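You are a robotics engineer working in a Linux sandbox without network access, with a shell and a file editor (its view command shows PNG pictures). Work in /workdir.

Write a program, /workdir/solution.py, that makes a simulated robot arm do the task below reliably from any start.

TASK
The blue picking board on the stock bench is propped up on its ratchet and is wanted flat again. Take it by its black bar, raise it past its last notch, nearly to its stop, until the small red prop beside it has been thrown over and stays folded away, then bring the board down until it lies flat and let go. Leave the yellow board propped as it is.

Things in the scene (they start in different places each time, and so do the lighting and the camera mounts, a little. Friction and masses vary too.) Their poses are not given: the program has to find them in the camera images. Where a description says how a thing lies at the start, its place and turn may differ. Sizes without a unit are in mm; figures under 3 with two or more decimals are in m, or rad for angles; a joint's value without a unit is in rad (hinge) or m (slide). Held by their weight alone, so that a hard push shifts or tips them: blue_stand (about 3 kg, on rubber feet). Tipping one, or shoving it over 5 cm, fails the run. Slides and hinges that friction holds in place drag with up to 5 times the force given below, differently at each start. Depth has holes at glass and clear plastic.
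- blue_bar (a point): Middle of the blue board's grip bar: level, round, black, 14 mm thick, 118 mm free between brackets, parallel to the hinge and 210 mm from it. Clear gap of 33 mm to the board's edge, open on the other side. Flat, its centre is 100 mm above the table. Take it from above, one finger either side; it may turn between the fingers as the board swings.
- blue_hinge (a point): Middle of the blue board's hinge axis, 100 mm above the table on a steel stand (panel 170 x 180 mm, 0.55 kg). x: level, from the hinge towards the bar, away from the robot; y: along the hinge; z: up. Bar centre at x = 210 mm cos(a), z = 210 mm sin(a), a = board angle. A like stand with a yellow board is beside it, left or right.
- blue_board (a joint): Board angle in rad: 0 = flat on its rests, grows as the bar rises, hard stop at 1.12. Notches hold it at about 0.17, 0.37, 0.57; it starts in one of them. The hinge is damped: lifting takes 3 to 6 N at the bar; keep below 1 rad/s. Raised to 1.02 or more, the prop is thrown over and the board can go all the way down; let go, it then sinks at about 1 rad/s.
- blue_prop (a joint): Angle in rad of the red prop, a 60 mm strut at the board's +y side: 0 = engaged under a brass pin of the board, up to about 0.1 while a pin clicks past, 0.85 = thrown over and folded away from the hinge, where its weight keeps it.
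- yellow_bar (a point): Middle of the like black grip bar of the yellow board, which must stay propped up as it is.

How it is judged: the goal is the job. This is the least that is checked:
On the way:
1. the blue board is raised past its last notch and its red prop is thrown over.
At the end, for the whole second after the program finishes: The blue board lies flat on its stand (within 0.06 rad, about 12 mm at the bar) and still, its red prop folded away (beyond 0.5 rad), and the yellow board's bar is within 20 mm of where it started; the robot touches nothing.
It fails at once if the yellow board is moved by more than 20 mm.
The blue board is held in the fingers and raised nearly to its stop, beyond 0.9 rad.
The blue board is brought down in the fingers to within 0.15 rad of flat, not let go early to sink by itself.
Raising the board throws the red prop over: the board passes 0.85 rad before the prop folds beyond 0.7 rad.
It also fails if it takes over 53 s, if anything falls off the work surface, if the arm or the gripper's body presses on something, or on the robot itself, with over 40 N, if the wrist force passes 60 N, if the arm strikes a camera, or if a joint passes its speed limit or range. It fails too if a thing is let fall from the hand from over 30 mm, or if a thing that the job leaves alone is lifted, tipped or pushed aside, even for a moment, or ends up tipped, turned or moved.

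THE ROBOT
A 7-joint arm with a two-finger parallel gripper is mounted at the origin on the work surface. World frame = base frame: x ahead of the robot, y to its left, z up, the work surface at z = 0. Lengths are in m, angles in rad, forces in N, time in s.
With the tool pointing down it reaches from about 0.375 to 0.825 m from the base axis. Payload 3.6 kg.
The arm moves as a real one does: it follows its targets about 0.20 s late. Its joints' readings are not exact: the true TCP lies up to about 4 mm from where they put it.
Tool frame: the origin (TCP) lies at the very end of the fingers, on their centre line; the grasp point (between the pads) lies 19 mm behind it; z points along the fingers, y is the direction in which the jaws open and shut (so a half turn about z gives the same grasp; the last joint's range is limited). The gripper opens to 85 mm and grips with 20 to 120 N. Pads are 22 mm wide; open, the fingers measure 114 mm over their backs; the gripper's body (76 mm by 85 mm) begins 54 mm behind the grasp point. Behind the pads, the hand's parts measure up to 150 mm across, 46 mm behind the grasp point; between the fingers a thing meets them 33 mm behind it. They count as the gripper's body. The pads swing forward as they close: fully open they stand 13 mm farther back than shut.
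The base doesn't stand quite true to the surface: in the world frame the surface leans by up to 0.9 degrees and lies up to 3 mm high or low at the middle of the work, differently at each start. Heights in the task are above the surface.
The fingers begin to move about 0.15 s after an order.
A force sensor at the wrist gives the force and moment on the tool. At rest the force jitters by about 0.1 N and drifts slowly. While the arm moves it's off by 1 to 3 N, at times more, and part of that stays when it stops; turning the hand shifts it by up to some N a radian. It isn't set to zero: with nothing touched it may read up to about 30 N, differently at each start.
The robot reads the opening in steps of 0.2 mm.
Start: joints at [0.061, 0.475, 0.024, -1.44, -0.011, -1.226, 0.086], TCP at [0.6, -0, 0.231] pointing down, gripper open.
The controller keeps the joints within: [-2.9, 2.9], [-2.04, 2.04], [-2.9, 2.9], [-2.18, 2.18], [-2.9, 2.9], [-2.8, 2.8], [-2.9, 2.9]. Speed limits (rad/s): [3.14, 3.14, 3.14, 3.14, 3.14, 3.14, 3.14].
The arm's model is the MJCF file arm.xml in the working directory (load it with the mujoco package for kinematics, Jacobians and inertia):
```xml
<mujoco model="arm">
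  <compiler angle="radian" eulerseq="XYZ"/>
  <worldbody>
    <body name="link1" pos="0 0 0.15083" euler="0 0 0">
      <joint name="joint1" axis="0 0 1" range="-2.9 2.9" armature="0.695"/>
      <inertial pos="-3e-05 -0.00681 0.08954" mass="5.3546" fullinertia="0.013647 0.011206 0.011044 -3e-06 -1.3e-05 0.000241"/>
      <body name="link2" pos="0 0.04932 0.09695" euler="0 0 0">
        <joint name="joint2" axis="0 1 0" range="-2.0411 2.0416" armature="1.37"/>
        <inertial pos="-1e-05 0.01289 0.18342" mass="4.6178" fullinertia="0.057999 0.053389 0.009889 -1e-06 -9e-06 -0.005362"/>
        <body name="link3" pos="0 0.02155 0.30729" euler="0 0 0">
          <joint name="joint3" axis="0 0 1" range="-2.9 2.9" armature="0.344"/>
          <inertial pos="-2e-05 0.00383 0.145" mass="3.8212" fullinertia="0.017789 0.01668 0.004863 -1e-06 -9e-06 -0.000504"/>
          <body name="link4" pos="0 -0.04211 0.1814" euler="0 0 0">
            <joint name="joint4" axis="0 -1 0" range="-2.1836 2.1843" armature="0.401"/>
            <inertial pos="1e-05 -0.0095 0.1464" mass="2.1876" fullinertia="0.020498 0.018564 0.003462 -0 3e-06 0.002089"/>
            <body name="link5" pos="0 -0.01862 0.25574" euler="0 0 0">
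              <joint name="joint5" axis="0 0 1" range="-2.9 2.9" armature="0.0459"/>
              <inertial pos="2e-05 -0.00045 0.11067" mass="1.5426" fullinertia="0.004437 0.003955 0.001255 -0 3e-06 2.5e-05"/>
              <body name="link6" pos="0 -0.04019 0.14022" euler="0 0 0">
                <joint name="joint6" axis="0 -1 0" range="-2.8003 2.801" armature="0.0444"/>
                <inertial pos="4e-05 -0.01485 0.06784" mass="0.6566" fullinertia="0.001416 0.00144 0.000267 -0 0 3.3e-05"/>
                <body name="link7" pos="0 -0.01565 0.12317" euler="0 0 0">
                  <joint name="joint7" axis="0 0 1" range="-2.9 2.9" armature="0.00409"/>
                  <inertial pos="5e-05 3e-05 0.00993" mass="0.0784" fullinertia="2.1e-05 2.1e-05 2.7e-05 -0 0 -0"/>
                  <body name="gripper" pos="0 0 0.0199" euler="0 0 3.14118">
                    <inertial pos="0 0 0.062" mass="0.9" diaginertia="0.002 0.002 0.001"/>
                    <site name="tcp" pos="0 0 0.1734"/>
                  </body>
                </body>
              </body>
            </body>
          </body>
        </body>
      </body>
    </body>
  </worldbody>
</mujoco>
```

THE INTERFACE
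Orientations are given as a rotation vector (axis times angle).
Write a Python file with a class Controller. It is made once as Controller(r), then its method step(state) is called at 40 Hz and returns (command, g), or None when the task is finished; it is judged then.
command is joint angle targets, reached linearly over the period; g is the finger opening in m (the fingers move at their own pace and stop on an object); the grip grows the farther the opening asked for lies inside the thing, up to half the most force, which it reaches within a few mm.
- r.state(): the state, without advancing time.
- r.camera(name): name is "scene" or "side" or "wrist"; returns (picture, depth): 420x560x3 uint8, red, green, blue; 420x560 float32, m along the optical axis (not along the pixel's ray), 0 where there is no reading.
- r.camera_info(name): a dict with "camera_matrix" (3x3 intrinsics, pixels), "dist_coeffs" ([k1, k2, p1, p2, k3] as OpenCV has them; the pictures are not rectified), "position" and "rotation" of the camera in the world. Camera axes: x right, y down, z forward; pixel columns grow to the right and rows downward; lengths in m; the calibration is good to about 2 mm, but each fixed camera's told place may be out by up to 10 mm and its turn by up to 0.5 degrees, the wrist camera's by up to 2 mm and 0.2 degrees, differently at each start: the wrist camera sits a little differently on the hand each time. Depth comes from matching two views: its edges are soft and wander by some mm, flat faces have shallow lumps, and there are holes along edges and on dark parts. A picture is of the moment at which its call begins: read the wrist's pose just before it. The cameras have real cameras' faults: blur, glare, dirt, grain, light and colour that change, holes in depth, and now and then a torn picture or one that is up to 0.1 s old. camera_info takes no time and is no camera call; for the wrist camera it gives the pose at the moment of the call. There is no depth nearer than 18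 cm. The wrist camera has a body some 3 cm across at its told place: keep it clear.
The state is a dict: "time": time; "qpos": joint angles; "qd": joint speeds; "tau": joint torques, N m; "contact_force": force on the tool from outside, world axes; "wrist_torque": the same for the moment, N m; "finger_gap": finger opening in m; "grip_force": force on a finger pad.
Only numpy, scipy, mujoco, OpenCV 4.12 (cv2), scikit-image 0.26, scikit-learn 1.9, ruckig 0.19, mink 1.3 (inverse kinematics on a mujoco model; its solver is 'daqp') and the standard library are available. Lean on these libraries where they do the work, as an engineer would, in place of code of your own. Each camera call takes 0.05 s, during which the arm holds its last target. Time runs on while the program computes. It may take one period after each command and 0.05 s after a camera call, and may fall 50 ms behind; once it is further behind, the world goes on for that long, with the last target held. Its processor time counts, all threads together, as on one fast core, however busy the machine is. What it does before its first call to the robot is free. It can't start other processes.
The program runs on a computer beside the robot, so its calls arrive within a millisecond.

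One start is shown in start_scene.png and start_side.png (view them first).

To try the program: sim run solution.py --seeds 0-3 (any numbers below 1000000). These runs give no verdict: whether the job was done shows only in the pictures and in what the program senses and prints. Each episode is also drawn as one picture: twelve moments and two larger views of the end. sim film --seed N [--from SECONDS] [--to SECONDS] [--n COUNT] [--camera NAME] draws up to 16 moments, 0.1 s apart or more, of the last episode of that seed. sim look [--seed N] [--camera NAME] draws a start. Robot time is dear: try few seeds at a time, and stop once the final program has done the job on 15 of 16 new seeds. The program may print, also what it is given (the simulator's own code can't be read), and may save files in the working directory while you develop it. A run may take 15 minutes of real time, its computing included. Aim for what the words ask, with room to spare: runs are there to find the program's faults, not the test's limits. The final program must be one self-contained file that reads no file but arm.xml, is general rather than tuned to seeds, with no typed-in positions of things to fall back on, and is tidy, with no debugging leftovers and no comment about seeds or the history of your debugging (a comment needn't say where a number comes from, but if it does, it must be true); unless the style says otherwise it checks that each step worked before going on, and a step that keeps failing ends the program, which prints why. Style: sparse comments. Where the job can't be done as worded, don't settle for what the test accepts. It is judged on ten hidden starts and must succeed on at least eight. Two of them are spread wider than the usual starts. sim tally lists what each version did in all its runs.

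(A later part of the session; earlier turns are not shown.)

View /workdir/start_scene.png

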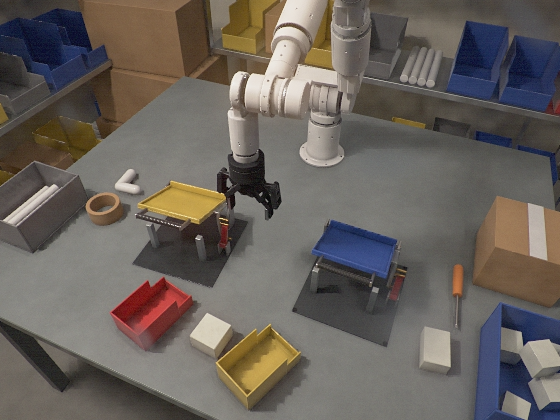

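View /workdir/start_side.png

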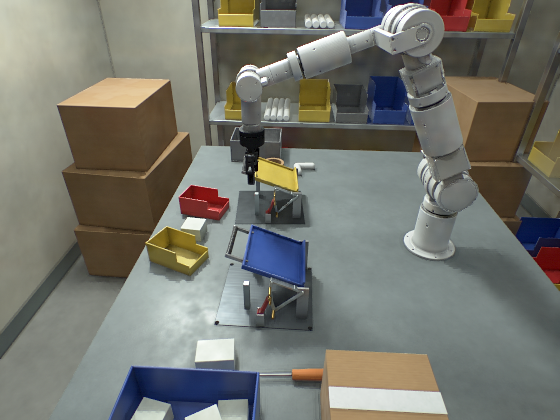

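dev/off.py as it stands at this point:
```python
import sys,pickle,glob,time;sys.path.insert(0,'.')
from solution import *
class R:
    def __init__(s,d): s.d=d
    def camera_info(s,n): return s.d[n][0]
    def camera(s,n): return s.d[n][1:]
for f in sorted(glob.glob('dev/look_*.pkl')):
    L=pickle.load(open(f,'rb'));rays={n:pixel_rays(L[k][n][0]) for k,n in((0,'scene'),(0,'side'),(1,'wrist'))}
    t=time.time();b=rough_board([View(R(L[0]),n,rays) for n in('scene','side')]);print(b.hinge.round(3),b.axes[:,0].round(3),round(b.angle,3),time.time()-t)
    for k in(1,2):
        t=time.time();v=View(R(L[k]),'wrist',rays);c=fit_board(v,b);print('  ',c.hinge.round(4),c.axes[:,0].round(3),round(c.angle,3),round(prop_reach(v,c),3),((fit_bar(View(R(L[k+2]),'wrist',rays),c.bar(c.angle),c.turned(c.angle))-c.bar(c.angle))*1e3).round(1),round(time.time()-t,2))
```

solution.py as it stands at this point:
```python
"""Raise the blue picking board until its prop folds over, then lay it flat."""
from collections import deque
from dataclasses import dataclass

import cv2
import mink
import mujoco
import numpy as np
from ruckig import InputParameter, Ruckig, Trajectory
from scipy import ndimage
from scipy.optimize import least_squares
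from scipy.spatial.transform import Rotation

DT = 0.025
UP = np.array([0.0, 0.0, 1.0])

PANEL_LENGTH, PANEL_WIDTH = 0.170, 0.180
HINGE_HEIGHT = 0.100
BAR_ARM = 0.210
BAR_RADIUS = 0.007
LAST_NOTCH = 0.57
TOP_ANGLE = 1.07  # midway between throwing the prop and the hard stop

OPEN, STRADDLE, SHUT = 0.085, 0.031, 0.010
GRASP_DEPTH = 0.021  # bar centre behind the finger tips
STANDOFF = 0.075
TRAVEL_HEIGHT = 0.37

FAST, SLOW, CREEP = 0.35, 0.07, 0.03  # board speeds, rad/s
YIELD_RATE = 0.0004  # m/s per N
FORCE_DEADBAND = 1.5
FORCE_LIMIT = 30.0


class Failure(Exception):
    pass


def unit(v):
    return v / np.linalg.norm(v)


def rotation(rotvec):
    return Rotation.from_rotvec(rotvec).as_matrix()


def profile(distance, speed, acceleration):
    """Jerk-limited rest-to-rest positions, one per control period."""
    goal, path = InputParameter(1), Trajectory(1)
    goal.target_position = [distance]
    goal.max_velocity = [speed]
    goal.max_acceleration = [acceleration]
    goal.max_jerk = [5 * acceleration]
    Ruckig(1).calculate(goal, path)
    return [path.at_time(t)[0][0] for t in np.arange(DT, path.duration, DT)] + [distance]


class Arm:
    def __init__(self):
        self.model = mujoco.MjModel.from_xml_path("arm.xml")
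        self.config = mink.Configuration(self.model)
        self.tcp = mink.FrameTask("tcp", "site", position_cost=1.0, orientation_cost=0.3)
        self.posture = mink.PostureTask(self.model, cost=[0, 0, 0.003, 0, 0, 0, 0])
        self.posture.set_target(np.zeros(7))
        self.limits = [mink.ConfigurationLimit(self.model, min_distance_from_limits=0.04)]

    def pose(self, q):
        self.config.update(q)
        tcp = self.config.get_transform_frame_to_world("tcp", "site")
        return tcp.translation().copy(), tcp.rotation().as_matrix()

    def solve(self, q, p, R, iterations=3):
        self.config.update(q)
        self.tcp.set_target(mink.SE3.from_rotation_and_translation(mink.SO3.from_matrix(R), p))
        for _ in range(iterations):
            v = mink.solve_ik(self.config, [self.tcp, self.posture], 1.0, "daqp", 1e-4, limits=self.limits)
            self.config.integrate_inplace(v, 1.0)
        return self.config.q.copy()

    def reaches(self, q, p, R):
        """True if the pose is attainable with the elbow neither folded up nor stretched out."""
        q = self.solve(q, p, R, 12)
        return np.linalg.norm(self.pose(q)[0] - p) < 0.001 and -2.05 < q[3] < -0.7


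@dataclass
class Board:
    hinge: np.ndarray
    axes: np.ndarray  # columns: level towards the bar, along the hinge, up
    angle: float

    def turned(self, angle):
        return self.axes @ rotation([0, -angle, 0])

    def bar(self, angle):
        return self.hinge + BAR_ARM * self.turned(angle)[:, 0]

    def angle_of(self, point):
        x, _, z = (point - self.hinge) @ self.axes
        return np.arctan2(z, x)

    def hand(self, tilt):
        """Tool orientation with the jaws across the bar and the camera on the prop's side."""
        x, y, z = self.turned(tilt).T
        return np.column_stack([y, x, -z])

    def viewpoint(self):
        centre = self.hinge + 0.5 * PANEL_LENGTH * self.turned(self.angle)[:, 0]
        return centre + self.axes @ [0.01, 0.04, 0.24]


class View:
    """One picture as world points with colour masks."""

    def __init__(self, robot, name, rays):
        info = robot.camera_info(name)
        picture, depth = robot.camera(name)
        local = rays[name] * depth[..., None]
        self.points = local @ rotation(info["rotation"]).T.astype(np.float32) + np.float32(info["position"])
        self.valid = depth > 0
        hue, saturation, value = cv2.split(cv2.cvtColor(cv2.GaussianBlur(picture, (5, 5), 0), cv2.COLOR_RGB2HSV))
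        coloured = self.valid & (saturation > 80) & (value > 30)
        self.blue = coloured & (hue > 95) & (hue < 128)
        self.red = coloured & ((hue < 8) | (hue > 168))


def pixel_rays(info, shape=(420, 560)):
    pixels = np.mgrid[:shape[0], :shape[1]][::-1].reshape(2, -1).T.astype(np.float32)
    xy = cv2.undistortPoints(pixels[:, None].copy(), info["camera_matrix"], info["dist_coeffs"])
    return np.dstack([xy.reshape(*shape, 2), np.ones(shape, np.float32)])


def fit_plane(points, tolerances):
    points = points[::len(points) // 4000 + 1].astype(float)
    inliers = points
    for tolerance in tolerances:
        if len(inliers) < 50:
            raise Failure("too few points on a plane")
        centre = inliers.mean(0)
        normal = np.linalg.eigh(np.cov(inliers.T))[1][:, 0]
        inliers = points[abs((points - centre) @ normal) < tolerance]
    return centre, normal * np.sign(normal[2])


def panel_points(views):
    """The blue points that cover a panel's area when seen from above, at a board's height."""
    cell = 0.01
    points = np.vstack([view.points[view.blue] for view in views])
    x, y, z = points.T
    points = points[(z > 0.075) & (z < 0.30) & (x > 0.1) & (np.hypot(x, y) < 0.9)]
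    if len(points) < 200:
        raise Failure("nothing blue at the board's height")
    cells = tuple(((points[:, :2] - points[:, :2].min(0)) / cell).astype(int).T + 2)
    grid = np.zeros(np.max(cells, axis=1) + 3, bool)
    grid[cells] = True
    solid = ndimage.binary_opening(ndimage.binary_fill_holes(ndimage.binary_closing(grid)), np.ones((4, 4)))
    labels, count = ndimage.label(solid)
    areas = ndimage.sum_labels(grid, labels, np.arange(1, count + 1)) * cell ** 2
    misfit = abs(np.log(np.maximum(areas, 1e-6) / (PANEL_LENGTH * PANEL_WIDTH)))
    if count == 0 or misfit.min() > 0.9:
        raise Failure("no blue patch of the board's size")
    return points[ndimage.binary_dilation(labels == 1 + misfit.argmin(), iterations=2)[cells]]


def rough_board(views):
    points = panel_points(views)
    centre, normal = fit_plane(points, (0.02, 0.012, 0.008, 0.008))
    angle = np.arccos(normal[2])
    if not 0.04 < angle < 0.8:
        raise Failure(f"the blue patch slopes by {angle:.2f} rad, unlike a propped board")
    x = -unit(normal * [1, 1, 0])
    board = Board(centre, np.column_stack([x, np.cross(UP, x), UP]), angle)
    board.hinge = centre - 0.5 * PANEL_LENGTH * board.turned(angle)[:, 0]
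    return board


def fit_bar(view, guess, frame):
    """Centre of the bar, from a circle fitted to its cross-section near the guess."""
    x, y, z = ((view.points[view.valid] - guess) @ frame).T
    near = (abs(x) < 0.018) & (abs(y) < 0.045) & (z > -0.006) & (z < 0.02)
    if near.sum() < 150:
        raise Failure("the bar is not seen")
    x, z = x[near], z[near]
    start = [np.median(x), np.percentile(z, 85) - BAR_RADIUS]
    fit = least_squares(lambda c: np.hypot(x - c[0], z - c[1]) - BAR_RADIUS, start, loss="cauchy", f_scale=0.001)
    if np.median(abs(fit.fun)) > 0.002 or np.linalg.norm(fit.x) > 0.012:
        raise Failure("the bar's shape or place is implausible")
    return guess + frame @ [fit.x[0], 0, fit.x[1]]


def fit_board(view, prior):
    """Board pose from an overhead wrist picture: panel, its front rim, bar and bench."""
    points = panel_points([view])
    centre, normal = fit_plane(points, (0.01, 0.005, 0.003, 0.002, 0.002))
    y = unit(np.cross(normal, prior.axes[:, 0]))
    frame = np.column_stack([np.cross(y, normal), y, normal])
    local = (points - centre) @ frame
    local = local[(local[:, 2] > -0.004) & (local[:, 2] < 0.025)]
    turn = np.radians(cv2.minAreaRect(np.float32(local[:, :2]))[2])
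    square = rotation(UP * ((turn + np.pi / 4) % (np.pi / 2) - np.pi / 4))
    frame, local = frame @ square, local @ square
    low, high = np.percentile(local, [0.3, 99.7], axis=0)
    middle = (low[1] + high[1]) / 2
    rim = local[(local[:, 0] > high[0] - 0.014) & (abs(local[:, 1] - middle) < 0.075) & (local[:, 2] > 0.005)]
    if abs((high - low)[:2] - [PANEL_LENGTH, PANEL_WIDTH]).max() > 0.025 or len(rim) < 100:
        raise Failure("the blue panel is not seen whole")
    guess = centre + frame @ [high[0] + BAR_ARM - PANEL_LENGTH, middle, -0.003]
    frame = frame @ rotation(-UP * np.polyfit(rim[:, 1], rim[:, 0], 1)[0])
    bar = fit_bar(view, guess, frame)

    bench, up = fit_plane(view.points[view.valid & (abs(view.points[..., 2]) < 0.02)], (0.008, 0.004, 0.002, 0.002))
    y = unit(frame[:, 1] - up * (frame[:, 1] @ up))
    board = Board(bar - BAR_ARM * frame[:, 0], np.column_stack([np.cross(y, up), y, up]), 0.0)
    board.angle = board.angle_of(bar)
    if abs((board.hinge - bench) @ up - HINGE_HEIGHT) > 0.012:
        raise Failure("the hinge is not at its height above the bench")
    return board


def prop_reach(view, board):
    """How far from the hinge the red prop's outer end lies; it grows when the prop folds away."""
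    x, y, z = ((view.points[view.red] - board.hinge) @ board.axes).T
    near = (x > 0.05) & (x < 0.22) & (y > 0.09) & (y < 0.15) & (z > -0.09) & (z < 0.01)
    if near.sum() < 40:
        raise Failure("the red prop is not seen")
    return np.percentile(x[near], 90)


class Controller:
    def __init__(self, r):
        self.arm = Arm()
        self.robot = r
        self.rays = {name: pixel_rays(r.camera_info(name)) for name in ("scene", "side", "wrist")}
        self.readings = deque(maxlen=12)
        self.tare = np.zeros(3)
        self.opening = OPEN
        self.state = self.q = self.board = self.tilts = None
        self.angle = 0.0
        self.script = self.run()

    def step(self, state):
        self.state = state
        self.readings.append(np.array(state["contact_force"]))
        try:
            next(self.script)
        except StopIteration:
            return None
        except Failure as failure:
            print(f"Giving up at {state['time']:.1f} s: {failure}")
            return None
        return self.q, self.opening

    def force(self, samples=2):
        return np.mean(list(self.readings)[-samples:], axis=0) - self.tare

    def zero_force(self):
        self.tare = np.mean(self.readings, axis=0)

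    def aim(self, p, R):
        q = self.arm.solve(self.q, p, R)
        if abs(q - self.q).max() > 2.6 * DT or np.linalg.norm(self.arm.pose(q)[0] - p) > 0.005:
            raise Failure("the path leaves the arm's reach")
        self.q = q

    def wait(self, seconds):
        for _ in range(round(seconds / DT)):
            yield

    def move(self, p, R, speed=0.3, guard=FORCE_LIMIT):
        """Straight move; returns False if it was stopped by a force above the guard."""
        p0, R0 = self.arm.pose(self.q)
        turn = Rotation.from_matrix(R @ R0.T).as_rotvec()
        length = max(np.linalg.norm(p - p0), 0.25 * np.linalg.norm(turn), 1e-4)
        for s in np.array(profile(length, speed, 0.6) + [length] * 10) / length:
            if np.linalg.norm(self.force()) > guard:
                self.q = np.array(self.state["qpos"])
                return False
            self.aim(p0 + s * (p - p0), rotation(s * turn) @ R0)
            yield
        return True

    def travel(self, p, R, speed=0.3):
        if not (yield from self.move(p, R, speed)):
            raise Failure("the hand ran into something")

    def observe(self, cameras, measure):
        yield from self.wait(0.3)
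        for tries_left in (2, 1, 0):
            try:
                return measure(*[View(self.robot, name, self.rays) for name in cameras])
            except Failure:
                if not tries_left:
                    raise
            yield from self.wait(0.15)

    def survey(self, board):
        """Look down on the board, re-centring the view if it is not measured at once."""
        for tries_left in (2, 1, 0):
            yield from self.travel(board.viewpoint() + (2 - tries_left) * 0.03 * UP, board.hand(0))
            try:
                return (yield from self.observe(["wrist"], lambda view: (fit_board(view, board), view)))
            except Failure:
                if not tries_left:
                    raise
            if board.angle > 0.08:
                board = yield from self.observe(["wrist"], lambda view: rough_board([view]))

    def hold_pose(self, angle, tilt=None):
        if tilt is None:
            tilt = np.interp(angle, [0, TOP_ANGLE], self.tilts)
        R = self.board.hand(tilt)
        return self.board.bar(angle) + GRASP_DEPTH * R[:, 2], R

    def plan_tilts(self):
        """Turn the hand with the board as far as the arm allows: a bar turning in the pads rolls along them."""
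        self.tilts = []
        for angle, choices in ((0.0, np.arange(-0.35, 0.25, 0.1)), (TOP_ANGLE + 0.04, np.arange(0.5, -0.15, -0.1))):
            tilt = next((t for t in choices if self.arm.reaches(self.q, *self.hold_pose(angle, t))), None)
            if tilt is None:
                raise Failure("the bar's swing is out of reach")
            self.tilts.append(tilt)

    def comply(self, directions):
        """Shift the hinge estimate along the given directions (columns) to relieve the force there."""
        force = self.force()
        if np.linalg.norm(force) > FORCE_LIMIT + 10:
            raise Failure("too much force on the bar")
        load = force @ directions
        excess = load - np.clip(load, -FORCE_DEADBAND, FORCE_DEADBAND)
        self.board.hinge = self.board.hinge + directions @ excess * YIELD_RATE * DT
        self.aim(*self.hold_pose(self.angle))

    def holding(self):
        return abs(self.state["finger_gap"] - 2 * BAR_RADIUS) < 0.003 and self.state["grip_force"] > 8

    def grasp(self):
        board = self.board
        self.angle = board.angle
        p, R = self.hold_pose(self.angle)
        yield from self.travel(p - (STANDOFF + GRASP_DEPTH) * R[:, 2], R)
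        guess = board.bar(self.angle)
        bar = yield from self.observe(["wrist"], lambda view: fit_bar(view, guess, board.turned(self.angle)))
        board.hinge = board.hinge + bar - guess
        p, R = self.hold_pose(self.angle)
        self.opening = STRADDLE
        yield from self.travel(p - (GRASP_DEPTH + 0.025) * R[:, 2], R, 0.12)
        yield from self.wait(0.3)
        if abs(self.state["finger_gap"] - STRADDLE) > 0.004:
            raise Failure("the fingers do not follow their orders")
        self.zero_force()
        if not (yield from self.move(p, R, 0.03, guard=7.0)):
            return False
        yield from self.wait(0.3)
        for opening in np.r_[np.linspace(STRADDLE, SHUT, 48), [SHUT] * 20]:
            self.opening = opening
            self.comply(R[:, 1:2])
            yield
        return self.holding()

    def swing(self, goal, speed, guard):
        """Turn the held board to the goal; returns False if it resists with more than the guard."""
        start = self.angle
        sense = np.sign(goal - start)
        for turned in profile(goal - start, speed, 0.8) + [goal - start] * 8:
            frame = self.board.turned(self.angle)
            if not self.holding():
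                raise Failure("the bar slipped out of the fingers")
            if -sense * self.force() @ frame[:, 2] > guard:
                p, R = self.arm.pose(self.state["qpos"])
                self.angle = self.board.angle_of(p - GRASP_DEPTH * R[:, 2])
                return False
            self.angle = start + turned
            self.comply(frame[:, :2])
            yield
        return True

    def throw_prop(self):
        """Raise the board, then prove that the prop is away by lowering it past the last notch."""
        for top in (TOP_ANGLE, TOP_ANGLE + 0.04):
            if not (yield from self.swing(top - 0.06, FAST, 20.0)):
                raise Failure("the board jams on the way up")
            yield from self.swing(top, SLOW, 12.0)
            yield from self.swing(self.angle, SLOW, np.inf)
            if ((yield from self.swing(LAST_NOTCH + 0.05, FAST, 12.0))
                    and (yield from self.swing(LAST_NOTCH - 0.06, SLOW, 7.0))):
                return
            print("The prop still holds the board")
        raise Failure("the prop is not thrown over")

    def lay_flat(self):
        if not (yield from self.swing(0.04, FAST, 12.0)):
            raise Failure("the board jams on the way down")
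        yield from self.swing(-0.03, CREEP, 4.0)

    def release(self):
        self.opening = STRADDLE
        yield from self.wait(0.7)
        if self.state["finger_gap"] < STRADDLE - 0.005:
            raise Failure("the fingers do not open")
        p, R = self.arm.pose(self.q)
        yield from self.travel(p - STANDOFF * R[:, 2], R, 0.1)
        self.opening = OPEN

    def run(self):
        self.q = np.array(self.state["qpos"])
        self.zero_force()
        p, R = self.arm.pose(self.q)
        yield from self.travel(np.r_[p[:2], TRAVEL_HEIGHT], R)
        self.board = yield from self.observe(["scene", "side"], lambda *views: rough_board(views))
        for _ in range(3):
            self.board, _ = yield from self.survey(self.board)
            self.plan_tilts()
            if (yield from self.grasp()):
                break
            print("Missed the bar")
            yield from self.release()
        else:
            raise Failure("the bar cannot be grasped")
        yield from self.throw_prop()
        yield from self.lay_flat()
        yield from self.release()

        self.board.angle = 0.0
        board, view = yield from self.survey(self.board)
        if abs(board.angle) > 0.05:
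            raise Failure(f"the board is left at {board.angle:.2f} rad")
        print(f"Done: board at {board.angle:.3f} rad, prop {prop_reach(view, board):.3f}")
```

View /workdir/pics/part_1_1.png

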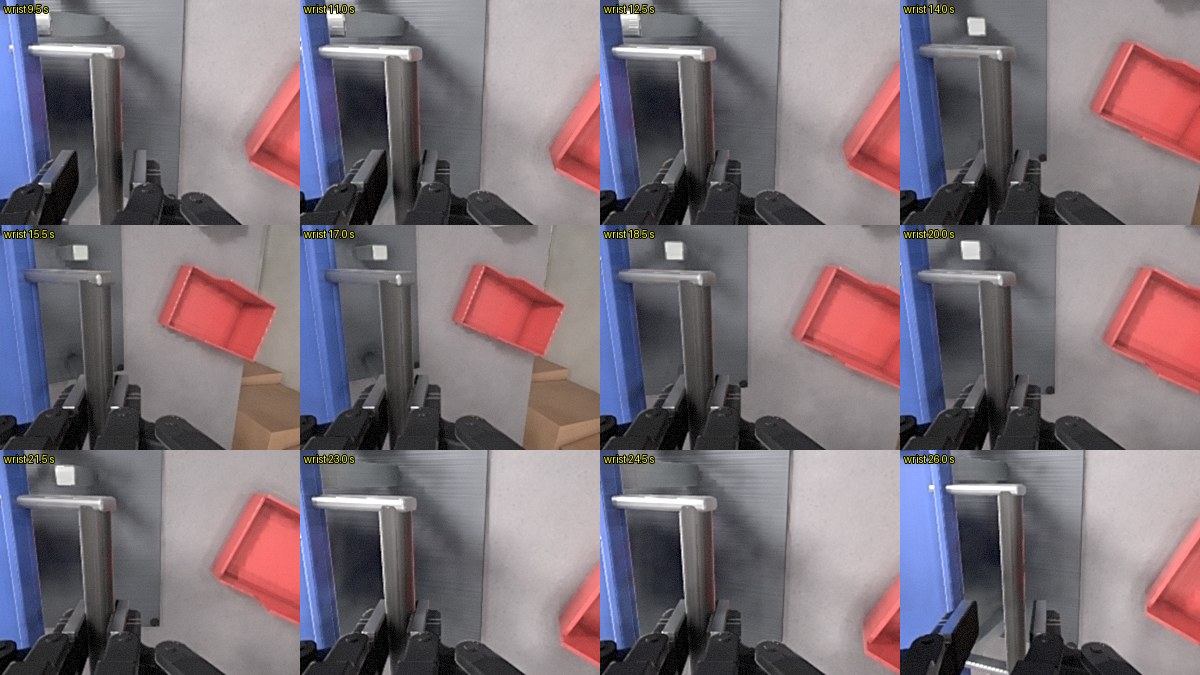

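```bash
cd /workdir; python3 - <<'E'
s=open('solution.py').read()
def rep(a,b):
    global s
    assert s.count(a)==1,a
    s=s.replace(a,b)
rep("0.085, 0.031, 0.010","0.085, 0.029, 0.008")
rep("TOP_ANGLE = 1.07  # midway between throwing the prop and the hard stop\n","TOP_ANGLE = 1.07  # midway between throwing the prop and the hard stop\nFOLDED_REACH = 0.125  # the prop ends about 0.114 from the hinge when engaged, 0.136 when folded\n")
rep('''abs(self.state["finger_gap"] - 2 * BAR_RADIUS) < 0.003 and self.state["grip_force"] > 8''','''abs(self.state["finger_gap"] - 2 * BAR_RADIUS) < 0.005 and self.state["grip_force"] > 8''')
rep('''returns False if it resists with more than the guard."""
        start = self.angle
        sense = np.sign(goal - start)
''','''returns False if its resistance grows by more than the guard."""
        start = self.angle
        sense = np.sign(goal - start)
        limit = guard - sense * self.force(6) @ self.board.turned(start)[:, 2]
''')
rep("@ frame[:, 2] > guard:","@ frame[:, 2] > limit:")
rep('''            yield from self.swing(top, SLOW, 12.0)
            yield from self.swing(self.angle, SLOW, np.inf)
            if ((yield from self.swing(LAST_NOTCH + 0.05, FAST, 12.0))
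                    and (yield from self.swing(LAST_NOTCH - 0.06, SLOW, 7.0))):
''','''            yield from self.swing(top, SLOW, 8.0)
            yield from self.wait(0.3)
            if ((yield from self.swing(LAST_NOTCH + 0.05, FAST, 16.0))
                    and (yield from self.swing(LAST_NOTCH - 0.07, SLOW, 7.0))):
''')
rep("self.swing(top - 0.06, FAST, 20.0)","self.swing(top - 0.06, FAST, 22.0)")
rep("self.swing(0.04, FAST, 12.0)","self.swing(0.04, FAST, 14.0)")
rep("        yield from self.swing(-0.03, CREEP, 4.0)","        yield from self.swing(-0.03, CREEP, 3.5)")
rep('''        print(f"Done: board at {board.angle:.3f} rad, prop {prop_reach(view, board):.3f}")
''','''        if prop_reach(view, board) < FOLDED_REACH:
            raise Failure("the prop is not folded away")
        print(f"Done: the board lies at {board.angle:.3f} rad and its prop is folded away")
''')
rep('''    """How far from the hinge the red prop's outer end lies; it grows when the prop folds away."""''','''    """Level distance from the hinge to the red prop's outer end."""''')
rep("FORCE_LIMIT = 30.0\n","MOVE_FORCE_LIMIT, HOLD_FORCE_LIMIT = 25.0, 40.0\n")
rep("guard=FORCE_LIMIT","guard=MOVE_FORCE_LIMIT")
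rep("> FORCE_LIMIT + 10","> HOLD_FORCE_LIMIT")
open('solution.py','w').write(s)
E
cat > dev/reach.py <<'E'
import sys,itertools;sys.path.insert(0,'.')
from solution import *
c=Controller.__new__(Controller);c.arm=Arm();c.readings=[np.zeros(3)];c.tare=np.zeros(3)
bad=0;n=0
for x,y,yaw in itertools.product((.29,.36,.48,.54),(-.36,-.1,.1,.36),(-.55,0,.55)):
    c.q=np.array([0.061,0.475,0.024,-1.44,-0.011,-1.226,0.086]);c.board=b=Board(np.array([x,y,.1]),rotation(UP*yaw),.17);n+=1;st='view';c.tilts=None
    try:
        p,R=c.arm.pose(c.q);list(c.travel(np.r_[p[:2],.37],R));list(c.travel(b.viewpoint(),b.hand(0)));st='plan';c.plan_tilts();st='pre'
        p,R=c.hold_pose(.17);list(c.travel(p-.096*R[:,2],R));list(c.travel(p,R));st='swing'
        for a in np.r_[np.arange(.17,1.11,.009),np.arange(1.11,-.03,-.009)]: c.aim(*c.hold_pose(a))
        st='back';p,R=c.arm.pose(c.q);list(c.travel(p-.075*R[:,2],R));b.angle=0;list(c.travel(b.viewpoint(),b.hand(0)))
    except Failure as e: bad+=1;print(x,y,yaw,st,e,c.tilts,c.q.round(2),'r %.2f'%np.hypot(*b.bar(0)[:2]))
print(bad,n)
E
python3 dev/reach.py
cat > dev/fault.py <<'E'
exec(open('/workdir/dev/t.py').read())
T=Controller
class Controller(T):
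    low=True; off=True
    def swing(s,g,v,guard):
        if s.low and g>1:
            if g>1.05: s.low=False
            g-=.17
        return (yield from super().swing(g,v,guard))
    def observe(s,c,m):
        o=yield from super().observe(c,m)
        if isinstance(o,np.ndarray) and s.off:
            s.off=False; o=o+.018*s.board.axes[:,0]
        return o
E
sim run dev/fault.py --seeds 2 | cut -c1-250
```

```text
0 48
seed 2: ran (37.2 s)
  peaks (forces smoothed over 0.04 s; joint_speed as a share of its limit): {'wrist_N': 13.16, 'joint_speed': 0.25}
  printed:
    t 4.6 survey hinge [0.3729 0.252  0.1007] yaw 0.114 a 0.364 prop 0.114 prior off [ 1.6  8.4 -2.2] 0.19 shots 3
      tilts [-0.35  0.5 ]
    Missed the bar
    t 12.9 survey hinge [0.3727 0.2508 0.101 ] yaw 0.120 a 0.361 prop 0.115 prior off [17.7  3.2 -0.7] 0.11 shots 5
      tilts [-0.35  0.5 ]
      t 22.4 swing 0.84 True at 0.840 Frad 2..8 Fy -0..4 Ftan -7.3..3.2 grip 58
      t 23.7 swing 0.90 True at 0.900 Frad 1..2 Fy 1..2 Ftan -6.9..-6.0 grip 58
      t 25.6 swing 0.62 True at 0.620 Frad -9..3 Fy -1..4 Ftan -6.5..-2.4 grip 58
      t 27.9 swing 0.50 True at 0.500 Frad -8..5 Fy -2..2 Ftan -3.3..-1.8 grip 58
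      t 30.0 swing 0.04 True at 0.040 Frad -3..5 Fy -4..1 Ftan -2.5..1.6 grip 59
      t 31.7 swing -0.03 False at -0.000 Frad -5..1 Fy -4..-0 Ftan 0.5..3.5 grip 59
    t 35.9 survey hinge [0.3722 0.2543 0.1007] yaw 0.117 a -0.001 prop 0.136 prior off [ 0.8 -4.  -0.1] 0.12 shots 7
    Done: the board lies at -0.001 rad and its prop is folded away
seed 2 drawn, picture: /workdir/pics/film_15_2.png
1 run
```

```bash
cd /workdir; cat > dev/fault.py <<'E'
exec(open('/workdir/dev/t.py').read())
T=Controller
class Controller(T):
    low=True
    def swing(s,g,v,guard):
        if s.low and g>1:
            if g>1.05: s.low=False
            g-=.35
        elif 1<g<1.06:
            ims=[]
            for a in (.74,.78,.82,.85,.88,.91,.94,.98):
                yield from Base.swing(s,a,.2,guard)
                yield from s.wait(.2)
                i=s.robot.r.camera_info('side');im=s.robot.r.camera('side')[0]
                c=i['camera_matrix']@(rotation(i['rotation']).T@(s.board.hinge+s.board.axes@[.1,.115,-.03]-i['position']));u,w=np.int32(c[:2]/c[2])
                im=cv2.resize(im[w-45:w+45,u-45:u+45,::-1],None,fx=4,fy=4,interpolation=cv2.INTER_CUBIC);cv2.putText(im,str(a),(5,25),0,.9,(0,255,0),2);ims.append(im)
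            cv2.imwrite('/workdir/dev/a.png',np.vstack([np.hstack(ims[:4]),np.hstack(ims[4:])]))
        return (yield from super().swing(g,v,guard))
E
sim run dev/fault.py --seeds 2 | cut -c1-250
```

View /workdir/dev/a.png

```text
seed 2: ran (43.45 s)
  peaks (forces smoothed over 0.04 s; joint_speed as a share of its limit): {'wrist_N': 11.02, 'joint_speed': 0.25}
  printed:
    t 4.6 survey hinge [0.3729 0.252  0.1007] yaw 0.114 a 0.364 prop 0.114 prior off [ 1.6  8.4 -2.2] 0.19 shots 3
      tilts [-0.35  0.5 ]
      t 13.6 swing 0.66 True at 0.660 Frad 2..7 Fy 0..4 Ftan -6.0..3.2 grip 58
      t 14.9 swing 0.72 True at 0.720 Frad -3..3 Fy 0..2 Ftan -6.3..-4.9 grip 58
      t 16.4 swing 0.62 True at 0.620 Frad -10..-5 Fy -2..2 Ftan -5.8..-2.5 grip 58
      t 17.6 swing 0.50 False at 0.561 Frad -5..3 Fy -1..2 Ftan -3.2..3.1 grip 59
    The prop still holds the board
      t 28.1 swing 1.05 True at 1.050 Frad 0..2 Fy 1..3 Ftan -6.2..-4.7 grip 58
      t 29.5 swing 1.11 True at 1.110 Frad -1..2 Fy 1..2 Ftan -7.0..-4.6 grip 58
      t 32.0 swing 0.62 True at 0.620 Frad 0..5 Fy -1..2 Ftan -5.0..1.7 grip 58
      t 34.2 swing 0.50 True at 0.500 Frad -5..0 Fy -4..0 Ftan 0.7..2.1 grip 59
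      t 36.4 swing 0.04 True at 0.040 Frad -0..5 Fy -3..0 Ftan 1.4..4.0 grip 59
      t 38.0 swing -0.03 False at 0.004 Frad -3..1 Fy -2..0 Ftan 1.2..5.6 grip 59
    t 42.1 survey hinge [0.3719 0.2551 0.1006] yaw 0.116 a -0.001 prop 0.136 prior off [ 1.3 -3.  -0.4] 0.11 shots 5
    Done: the board lies at -0.001 rad and its prop is folded away
seed 2 drawn, picture: /workdir/pics/film_16_2.png
1 run
```

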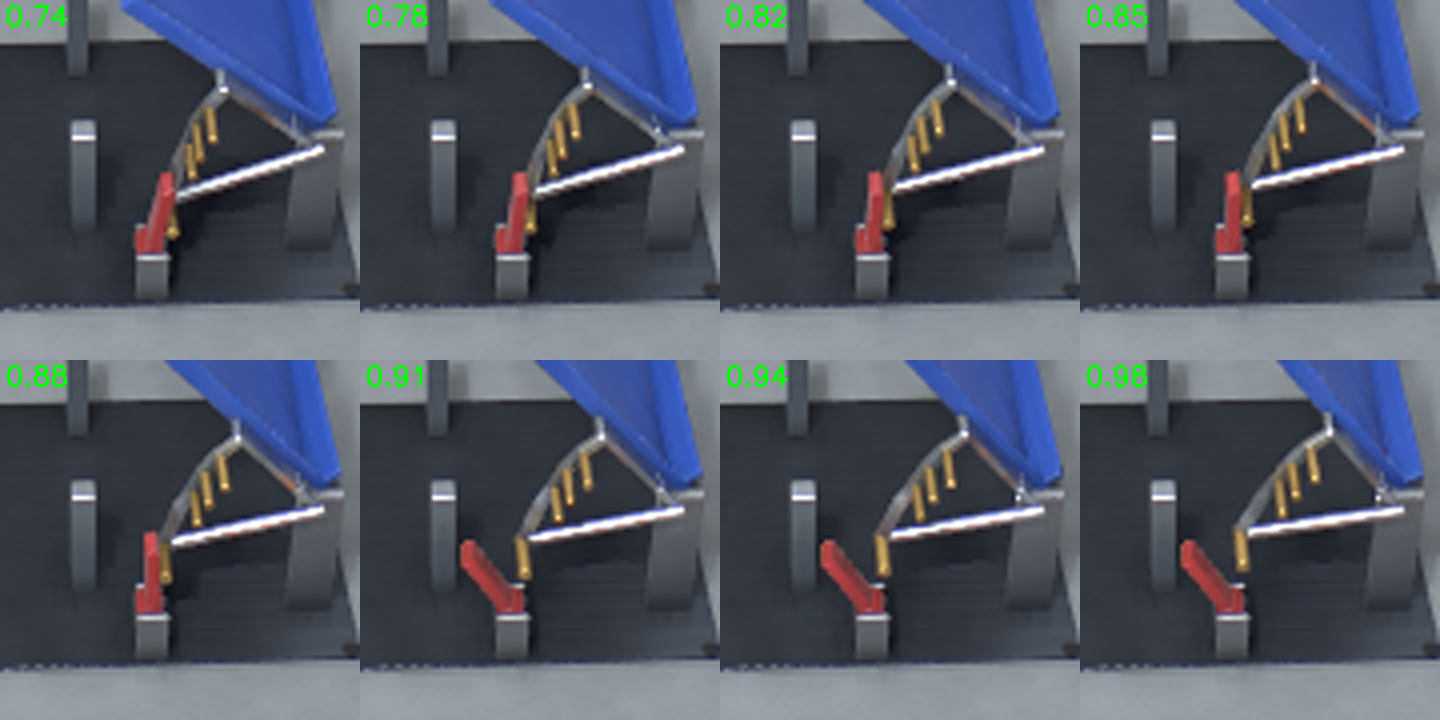

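```bash
cd /workdir; python3 - <<'E'
s=open('solution.py').read()
def rep(a,b):
    global s
    assert s.count(a)==1,a
    s=s.replace(a,b)
rep('''    areas = ndimage.sum_labels(grid, labels, np.arange(1, count + 1)) * cell ** 2
    misfit = abs(np.log(np.maximum(areas, 1e-6) / (PANEL_LENGTH * PANEL_WIDTH)))
    if count == 0 or misfit.min() > 0.9:
''','''    patches = np.arange(1, count + 1)
    areas = ndimage.sum_labels(solid, labels, patches) * cell ** 2
    hollowness = 1 - ndimage.sum_labels(grid, labels, patches) * cell ** 2 / areas
    misfit = abs(np.log(areas / (PANEL_LENGTH * PANEL_WIDTH))) + hollowness
    if count == 0 or misfit.min() > 1.0:
''')
rep('''        for _ in range(3):
            self.board, _ = yield from self.survey(self.board)
''','''        for _ in range(3):
            self.board, view = yield from self.survey(self.board)
''')
open('solution.py','w').write(s)
E
python3 dev/off.py | grep -v '^  '; sim run solution.py --seeds 100-107 | cut -c1-200
```

```text
[ 0.472 -0.188  0.1  ] [ 0.988  0.156 -0.   ] 0.133 0.03609013557434082
[ 0.414 -0.145  0.1  ] [ 0.995  0.103 -0.   ] 0.155 0.028159141540527344
[0.376 0.264 0.099] [ 0.984  0.178 -0.   ] 0.348 0.027205228805541992
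[0.38  0.216 0.101] [ 0.976 -0.22  -0.   ] 0.539 0.029193639755249023
[ 0.437 -0.26   0.099] [ 0.964 -0.267 -0.   ] 0.558 0.028592824935913086
[0.374 0.22  0.11 ] [ 0.974  0.228 -0.   ] 0.31 0.037053823471069336
seed 100: ran (30.5 s, 0.05 s of it while the program computed)
  peaks (forces smoothed over 0.04 s; joint_speed as a share of its limit): {'wrist_N': 9.67, 'joint_speed': 0.22}
  printed:
    Done: the board lies at 0.000 rad and its prop is folded away
seed 101: ran (30.1 s, 0.05 s of it while the program computed)
  peaks (forces smoothed over 0.04 s; joint_speed as a share of its limit): {'wrist_N': 10.92, 'joint_speed': 0.45}
  printed:
    Done: the board lies at -0.002 rad and its prop is folded away
seed 102: ran (30.28 s, 0.06 s of it while the program computed)
  peaks (forces smoothed over 0.04 s; joint_speed as a share of its limit): {'wrist_N': 8.65, 'joint_speed': 0.23}
  printed:
    Done: the board lies at -0.002 rad and its prop is folded away
seed 103: ran (29.84 s, 0.07 s of it while the program computed)
  peaks (forces smoothed over 0.04 s; joint_speed as a share of its limit): {'wrist_N': 8.63, 'joint_speed': 0.43}
  printed:
    Done: the board lies at -0.001 rad and its prop is folded away
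seed 104: ran (29.32 s)
  peaks (forces smoothed over 0.04 s; joint_speed as a share of its limit): {'wrist_N': 9.65, 'joint_speed': 0.22}
  printed:
    Done: the board lies at -0.001 rad and its prop is folded away
seed 105: ran (30.37 s, 0.05 s of it while the program computed)
  peaks (forces smoothed over 0.04 s; joint_speed as a share of its limit): {'wrist_N': 10.32, 'joint_speed': 0.28}
  printed:
    Done: the board lies at -0.002 rad and its prop is folded away
seed 106: ran (30.15 s)
  peaks (forces smoothed over 0.04 s; joint_speed as a share of its limit): {'wrist_N': 9.47, 'joint_speed': 0.44}
  printed:
    Done: the board lies at -0.000 rad and its prop is folded away
seed 107: ran (29.32 s)
  peaks (forces smoothed over 0.04 s; joint_speed as a share of its limit): {'wrist_N': 11.47, 'joint_speed': 0.29}
  printed:
    Done: the board lies at -0.001 rad and its prop is folded away
seed 100 drawn, picture: /workdir/pics/film_24_100.png
seed 101 drawn, picture: /workdir/pics/film_24_101.png
seed 102 drawn, picture: /workdir/pics/film_24_102.png
seed 103 drawn, picture: /workdir/pics/film_24_103.png
seed 104 drawn, picture: /workdir/pics/film_24_104.png
seed 105 drawn, picture: /workdir/pics/film_24_105.png
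seed 106 drawn, picture: /workdir/pics/film_24_106.png
seed 107 drawn, picture: /workdir/pics/film_24_107.png
8 run
```

```bash
cd /workdir; sim run solution.py --seeds 108-115 | grep -v drawn | cut -c1-200; python3 - <<'E'
import cv2,glob,numpy as np
T=[]
for s in range(100,116):
    im=cv2.imread(glob.glob(f'pics/film_*_{s}.png')[0])
    t=np.hstack([im[:225,:300],im[450:675,900:],cv2.resize(im[675:,:600],(300,225),interpolation=cv2.INTER_AREA)]);cv2.putText(t,str(s),(230,20),0,.7,(0,255,0),2);T.append(t)
cv2.imwrite('dev/a.png',np.vstack([np.hstack(T[i:i+2]) for i in range(0,16,2)]))
E
sim tally
```

View /workdir/dev/a.png

```text
seed 108: ran (29.65 s)
  peaks (forces smoothed over 0.04 s; joint_speed as a share of its limit): {'wrist_N': 9.15, 'joint_speed': 0.31}
  printed:
    Done: the board lies at -0.003 rad and its prop is folded away
seed 109: ran (29.01 s, 0.06 s of it while the program computed)
  peaks (forces smoothed over 0.04 s; joint_speed as a share of its limit): {'wrist_N': 8.78, 'joint_speed': 0.43}
  printed:
    Done: the board lies at -0.001 rad and its prop is folded away
seed 110: ran (29.12 s)
  peaks (forces smoothed over 0.04 s; joint_speed as a share of its limit): {'wrist_N': 11.52, 'joint_speed': 0.48}
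  printed:
    Done: the board lies at 0.000 rad and its prop is folded away
seed 111: ran (30.22 s)
  peaks (forces smoothed over 0.04 s; joint_speed as a share of its limit): {'wrist_N': 9.51, 'joint_speed': 0.32}
  printed:
    Done: the board lies at -0.002 rad and its prop is folded away
seed 112: ran (29.6 s)
  peaks (forces smoothed over 0.04 s; joint_speed as a share of its limit): {'wrist_N': 12.25, 'joint_speed': 0.29}
  printed:
    Done: the board lies at -0.000 rad and its prop is folded away
seed 113: ran (6.77 s)
  peaks (forces smoothed over 0.04 s; joint_speed as a share of its limit): {'wrist_N': 1.02, 'joint_speed': 0.25}
  printed:
    Giving up at 5.4 s: no blue patch of the board's size
seed 114: ran (30.2 s)
  peaks (forces smoothed over 0.04 s; joint_speed as a share of its limit): {'wrist_N': 9.35, 'joint_speed': 0.53}
  printed:
    Done: the board lies at 0.001 rad and its prop is folded away
seed 115: ran (29.5 s, 0.05 s of it while the program computed)
  peaks (forces smoothed over 0.04 s; joint_speed as a share of its limit): {'wrist_N': 9.98, 'joint_speed': 0.51}
  printed:
    Done: the board lies at -0.001 rad and its prop is folded away
8 run
version 1, dev/cap.py: 6 runs, on seeds 0-5; peak wrist force 0 N, highest fall 0 mm, largest shift of a thing to be left alone 0 mm
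version 2, dev/look.py: 6 runs, on seeds 0-5; peak wrist force 1 N, highest fall 0 mm, largest shift of a thing to be left alone 0 mm
version 3, dev/t.py: 2 runs, on seeds 0-1; peak wrist force 14 N, highest fall 0 mm, largest shift of a thing to be left alone 0 mm
version 4, dev/fault.py: 1 runs, on seeds 2; peak wrist force 13 N, highest fall 0 mm, largest shift of a thing to be left alone 0 mm
version 5, dev/fault.py: 1 runs, on seeds 2; peak wrist force 11 N, highest fall 0 mm, largest shift of a thing to be left alone 0 mm
version 6, solution.py as it stands: 16 runs, on seeds 100-115; peak wrist force 12 N, highest fall 0 mm, largest shift of a thing to be left alone 0 mm
```

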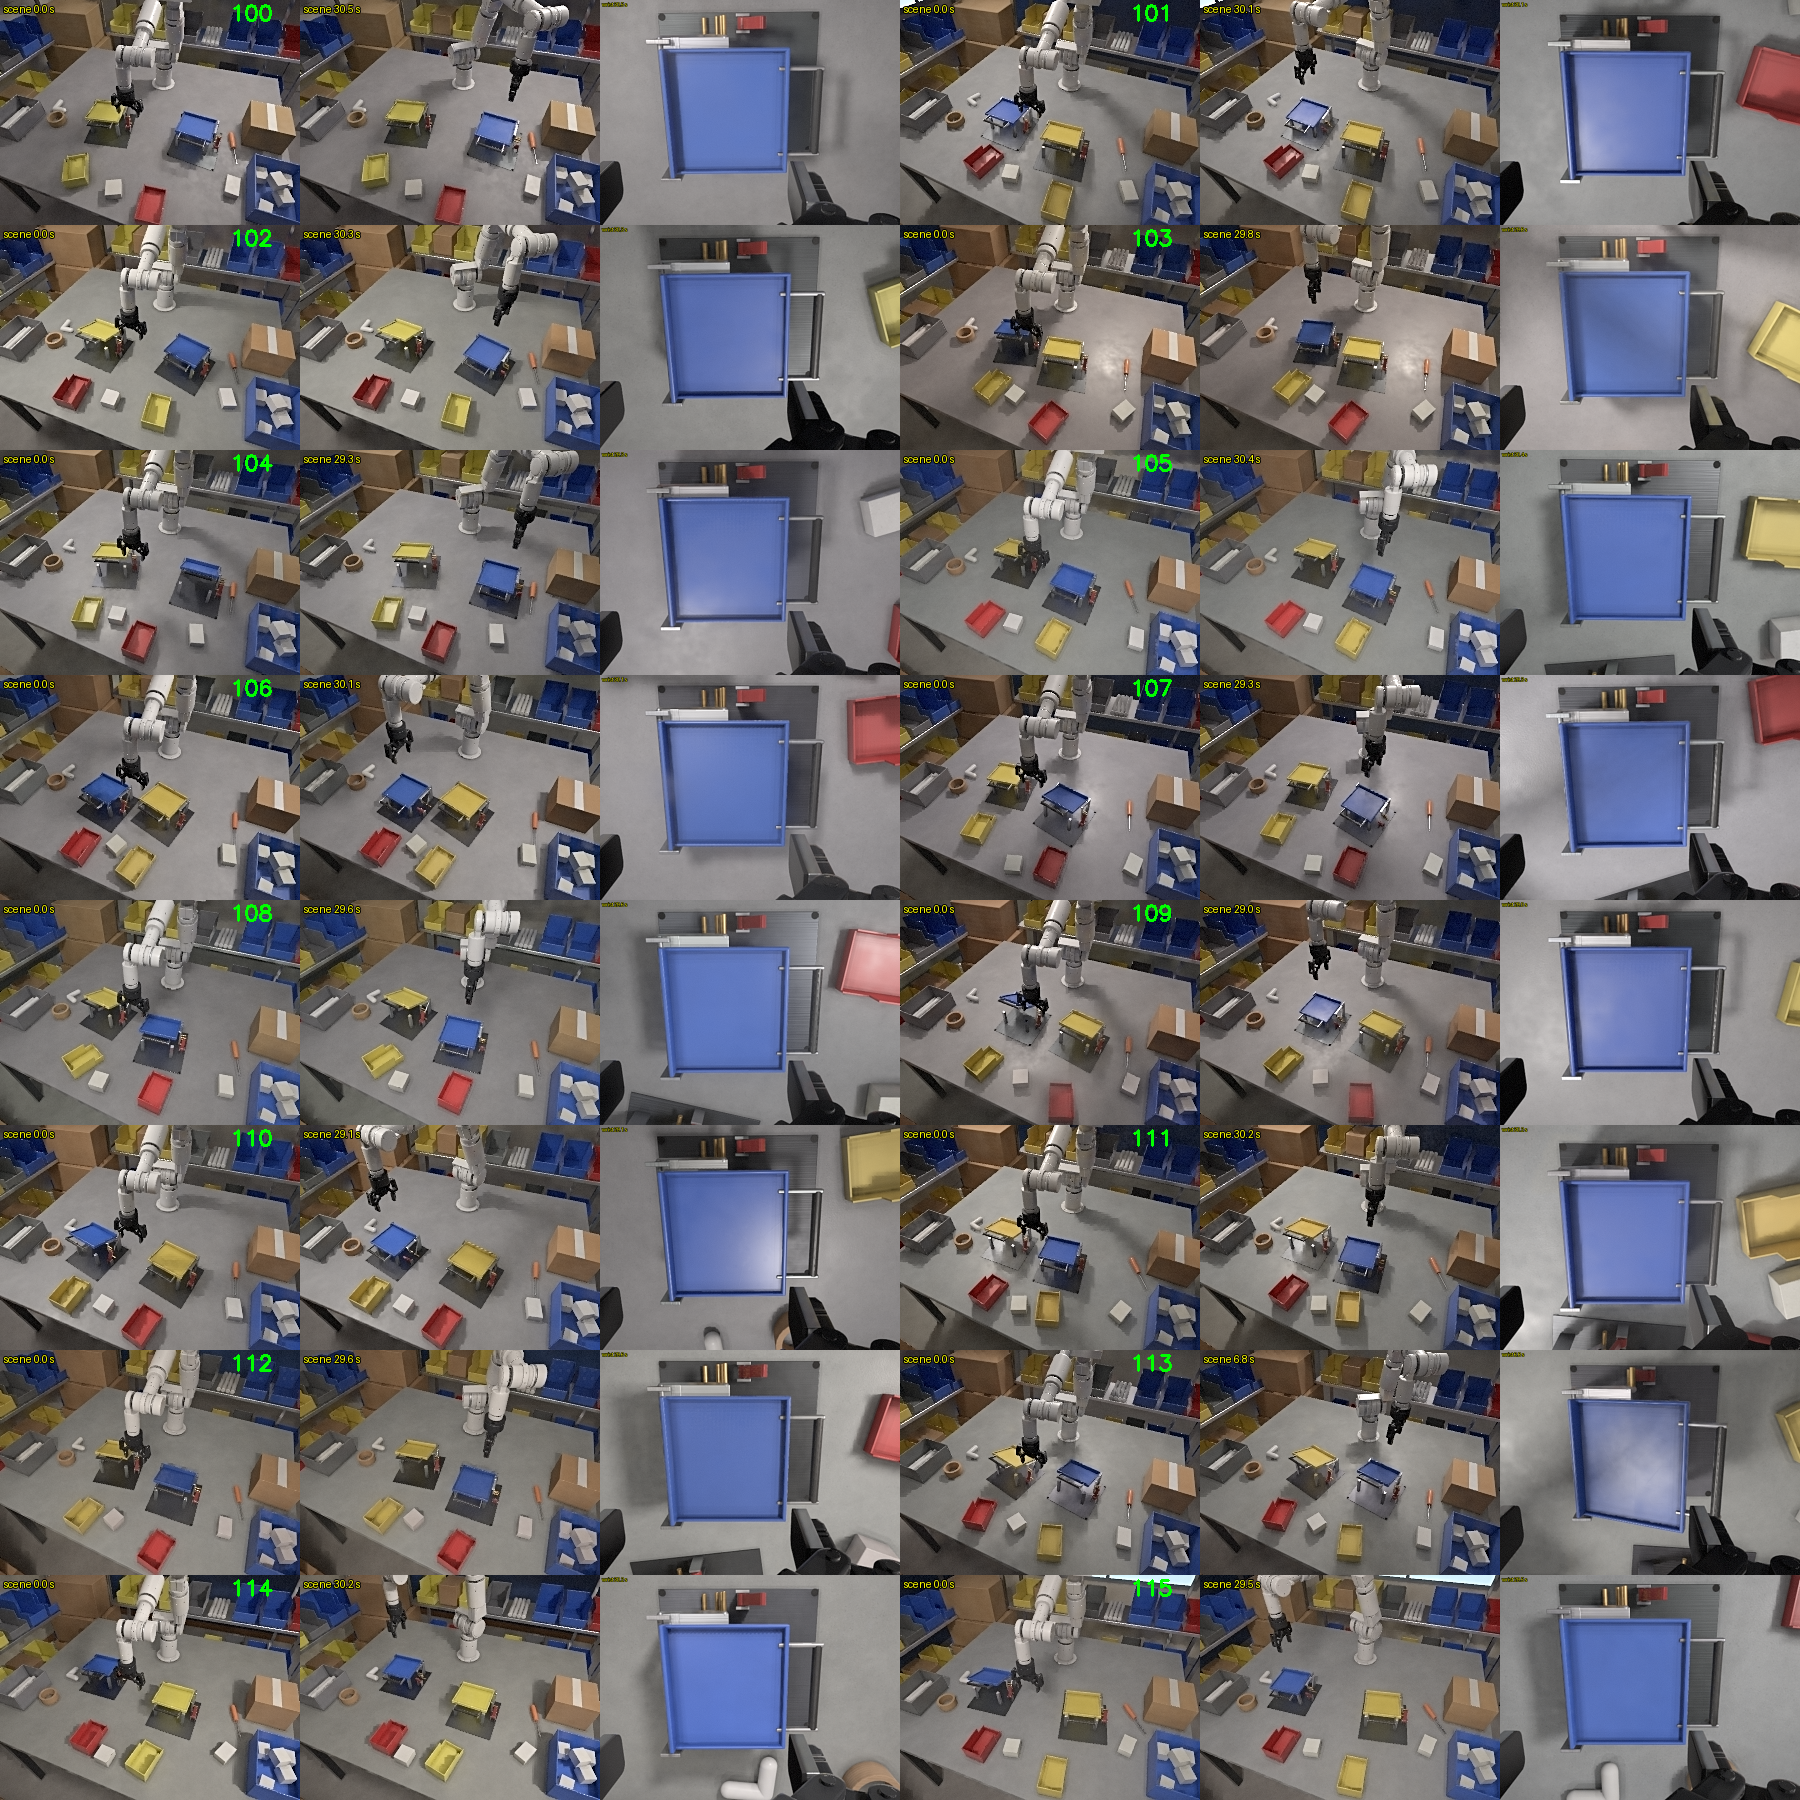

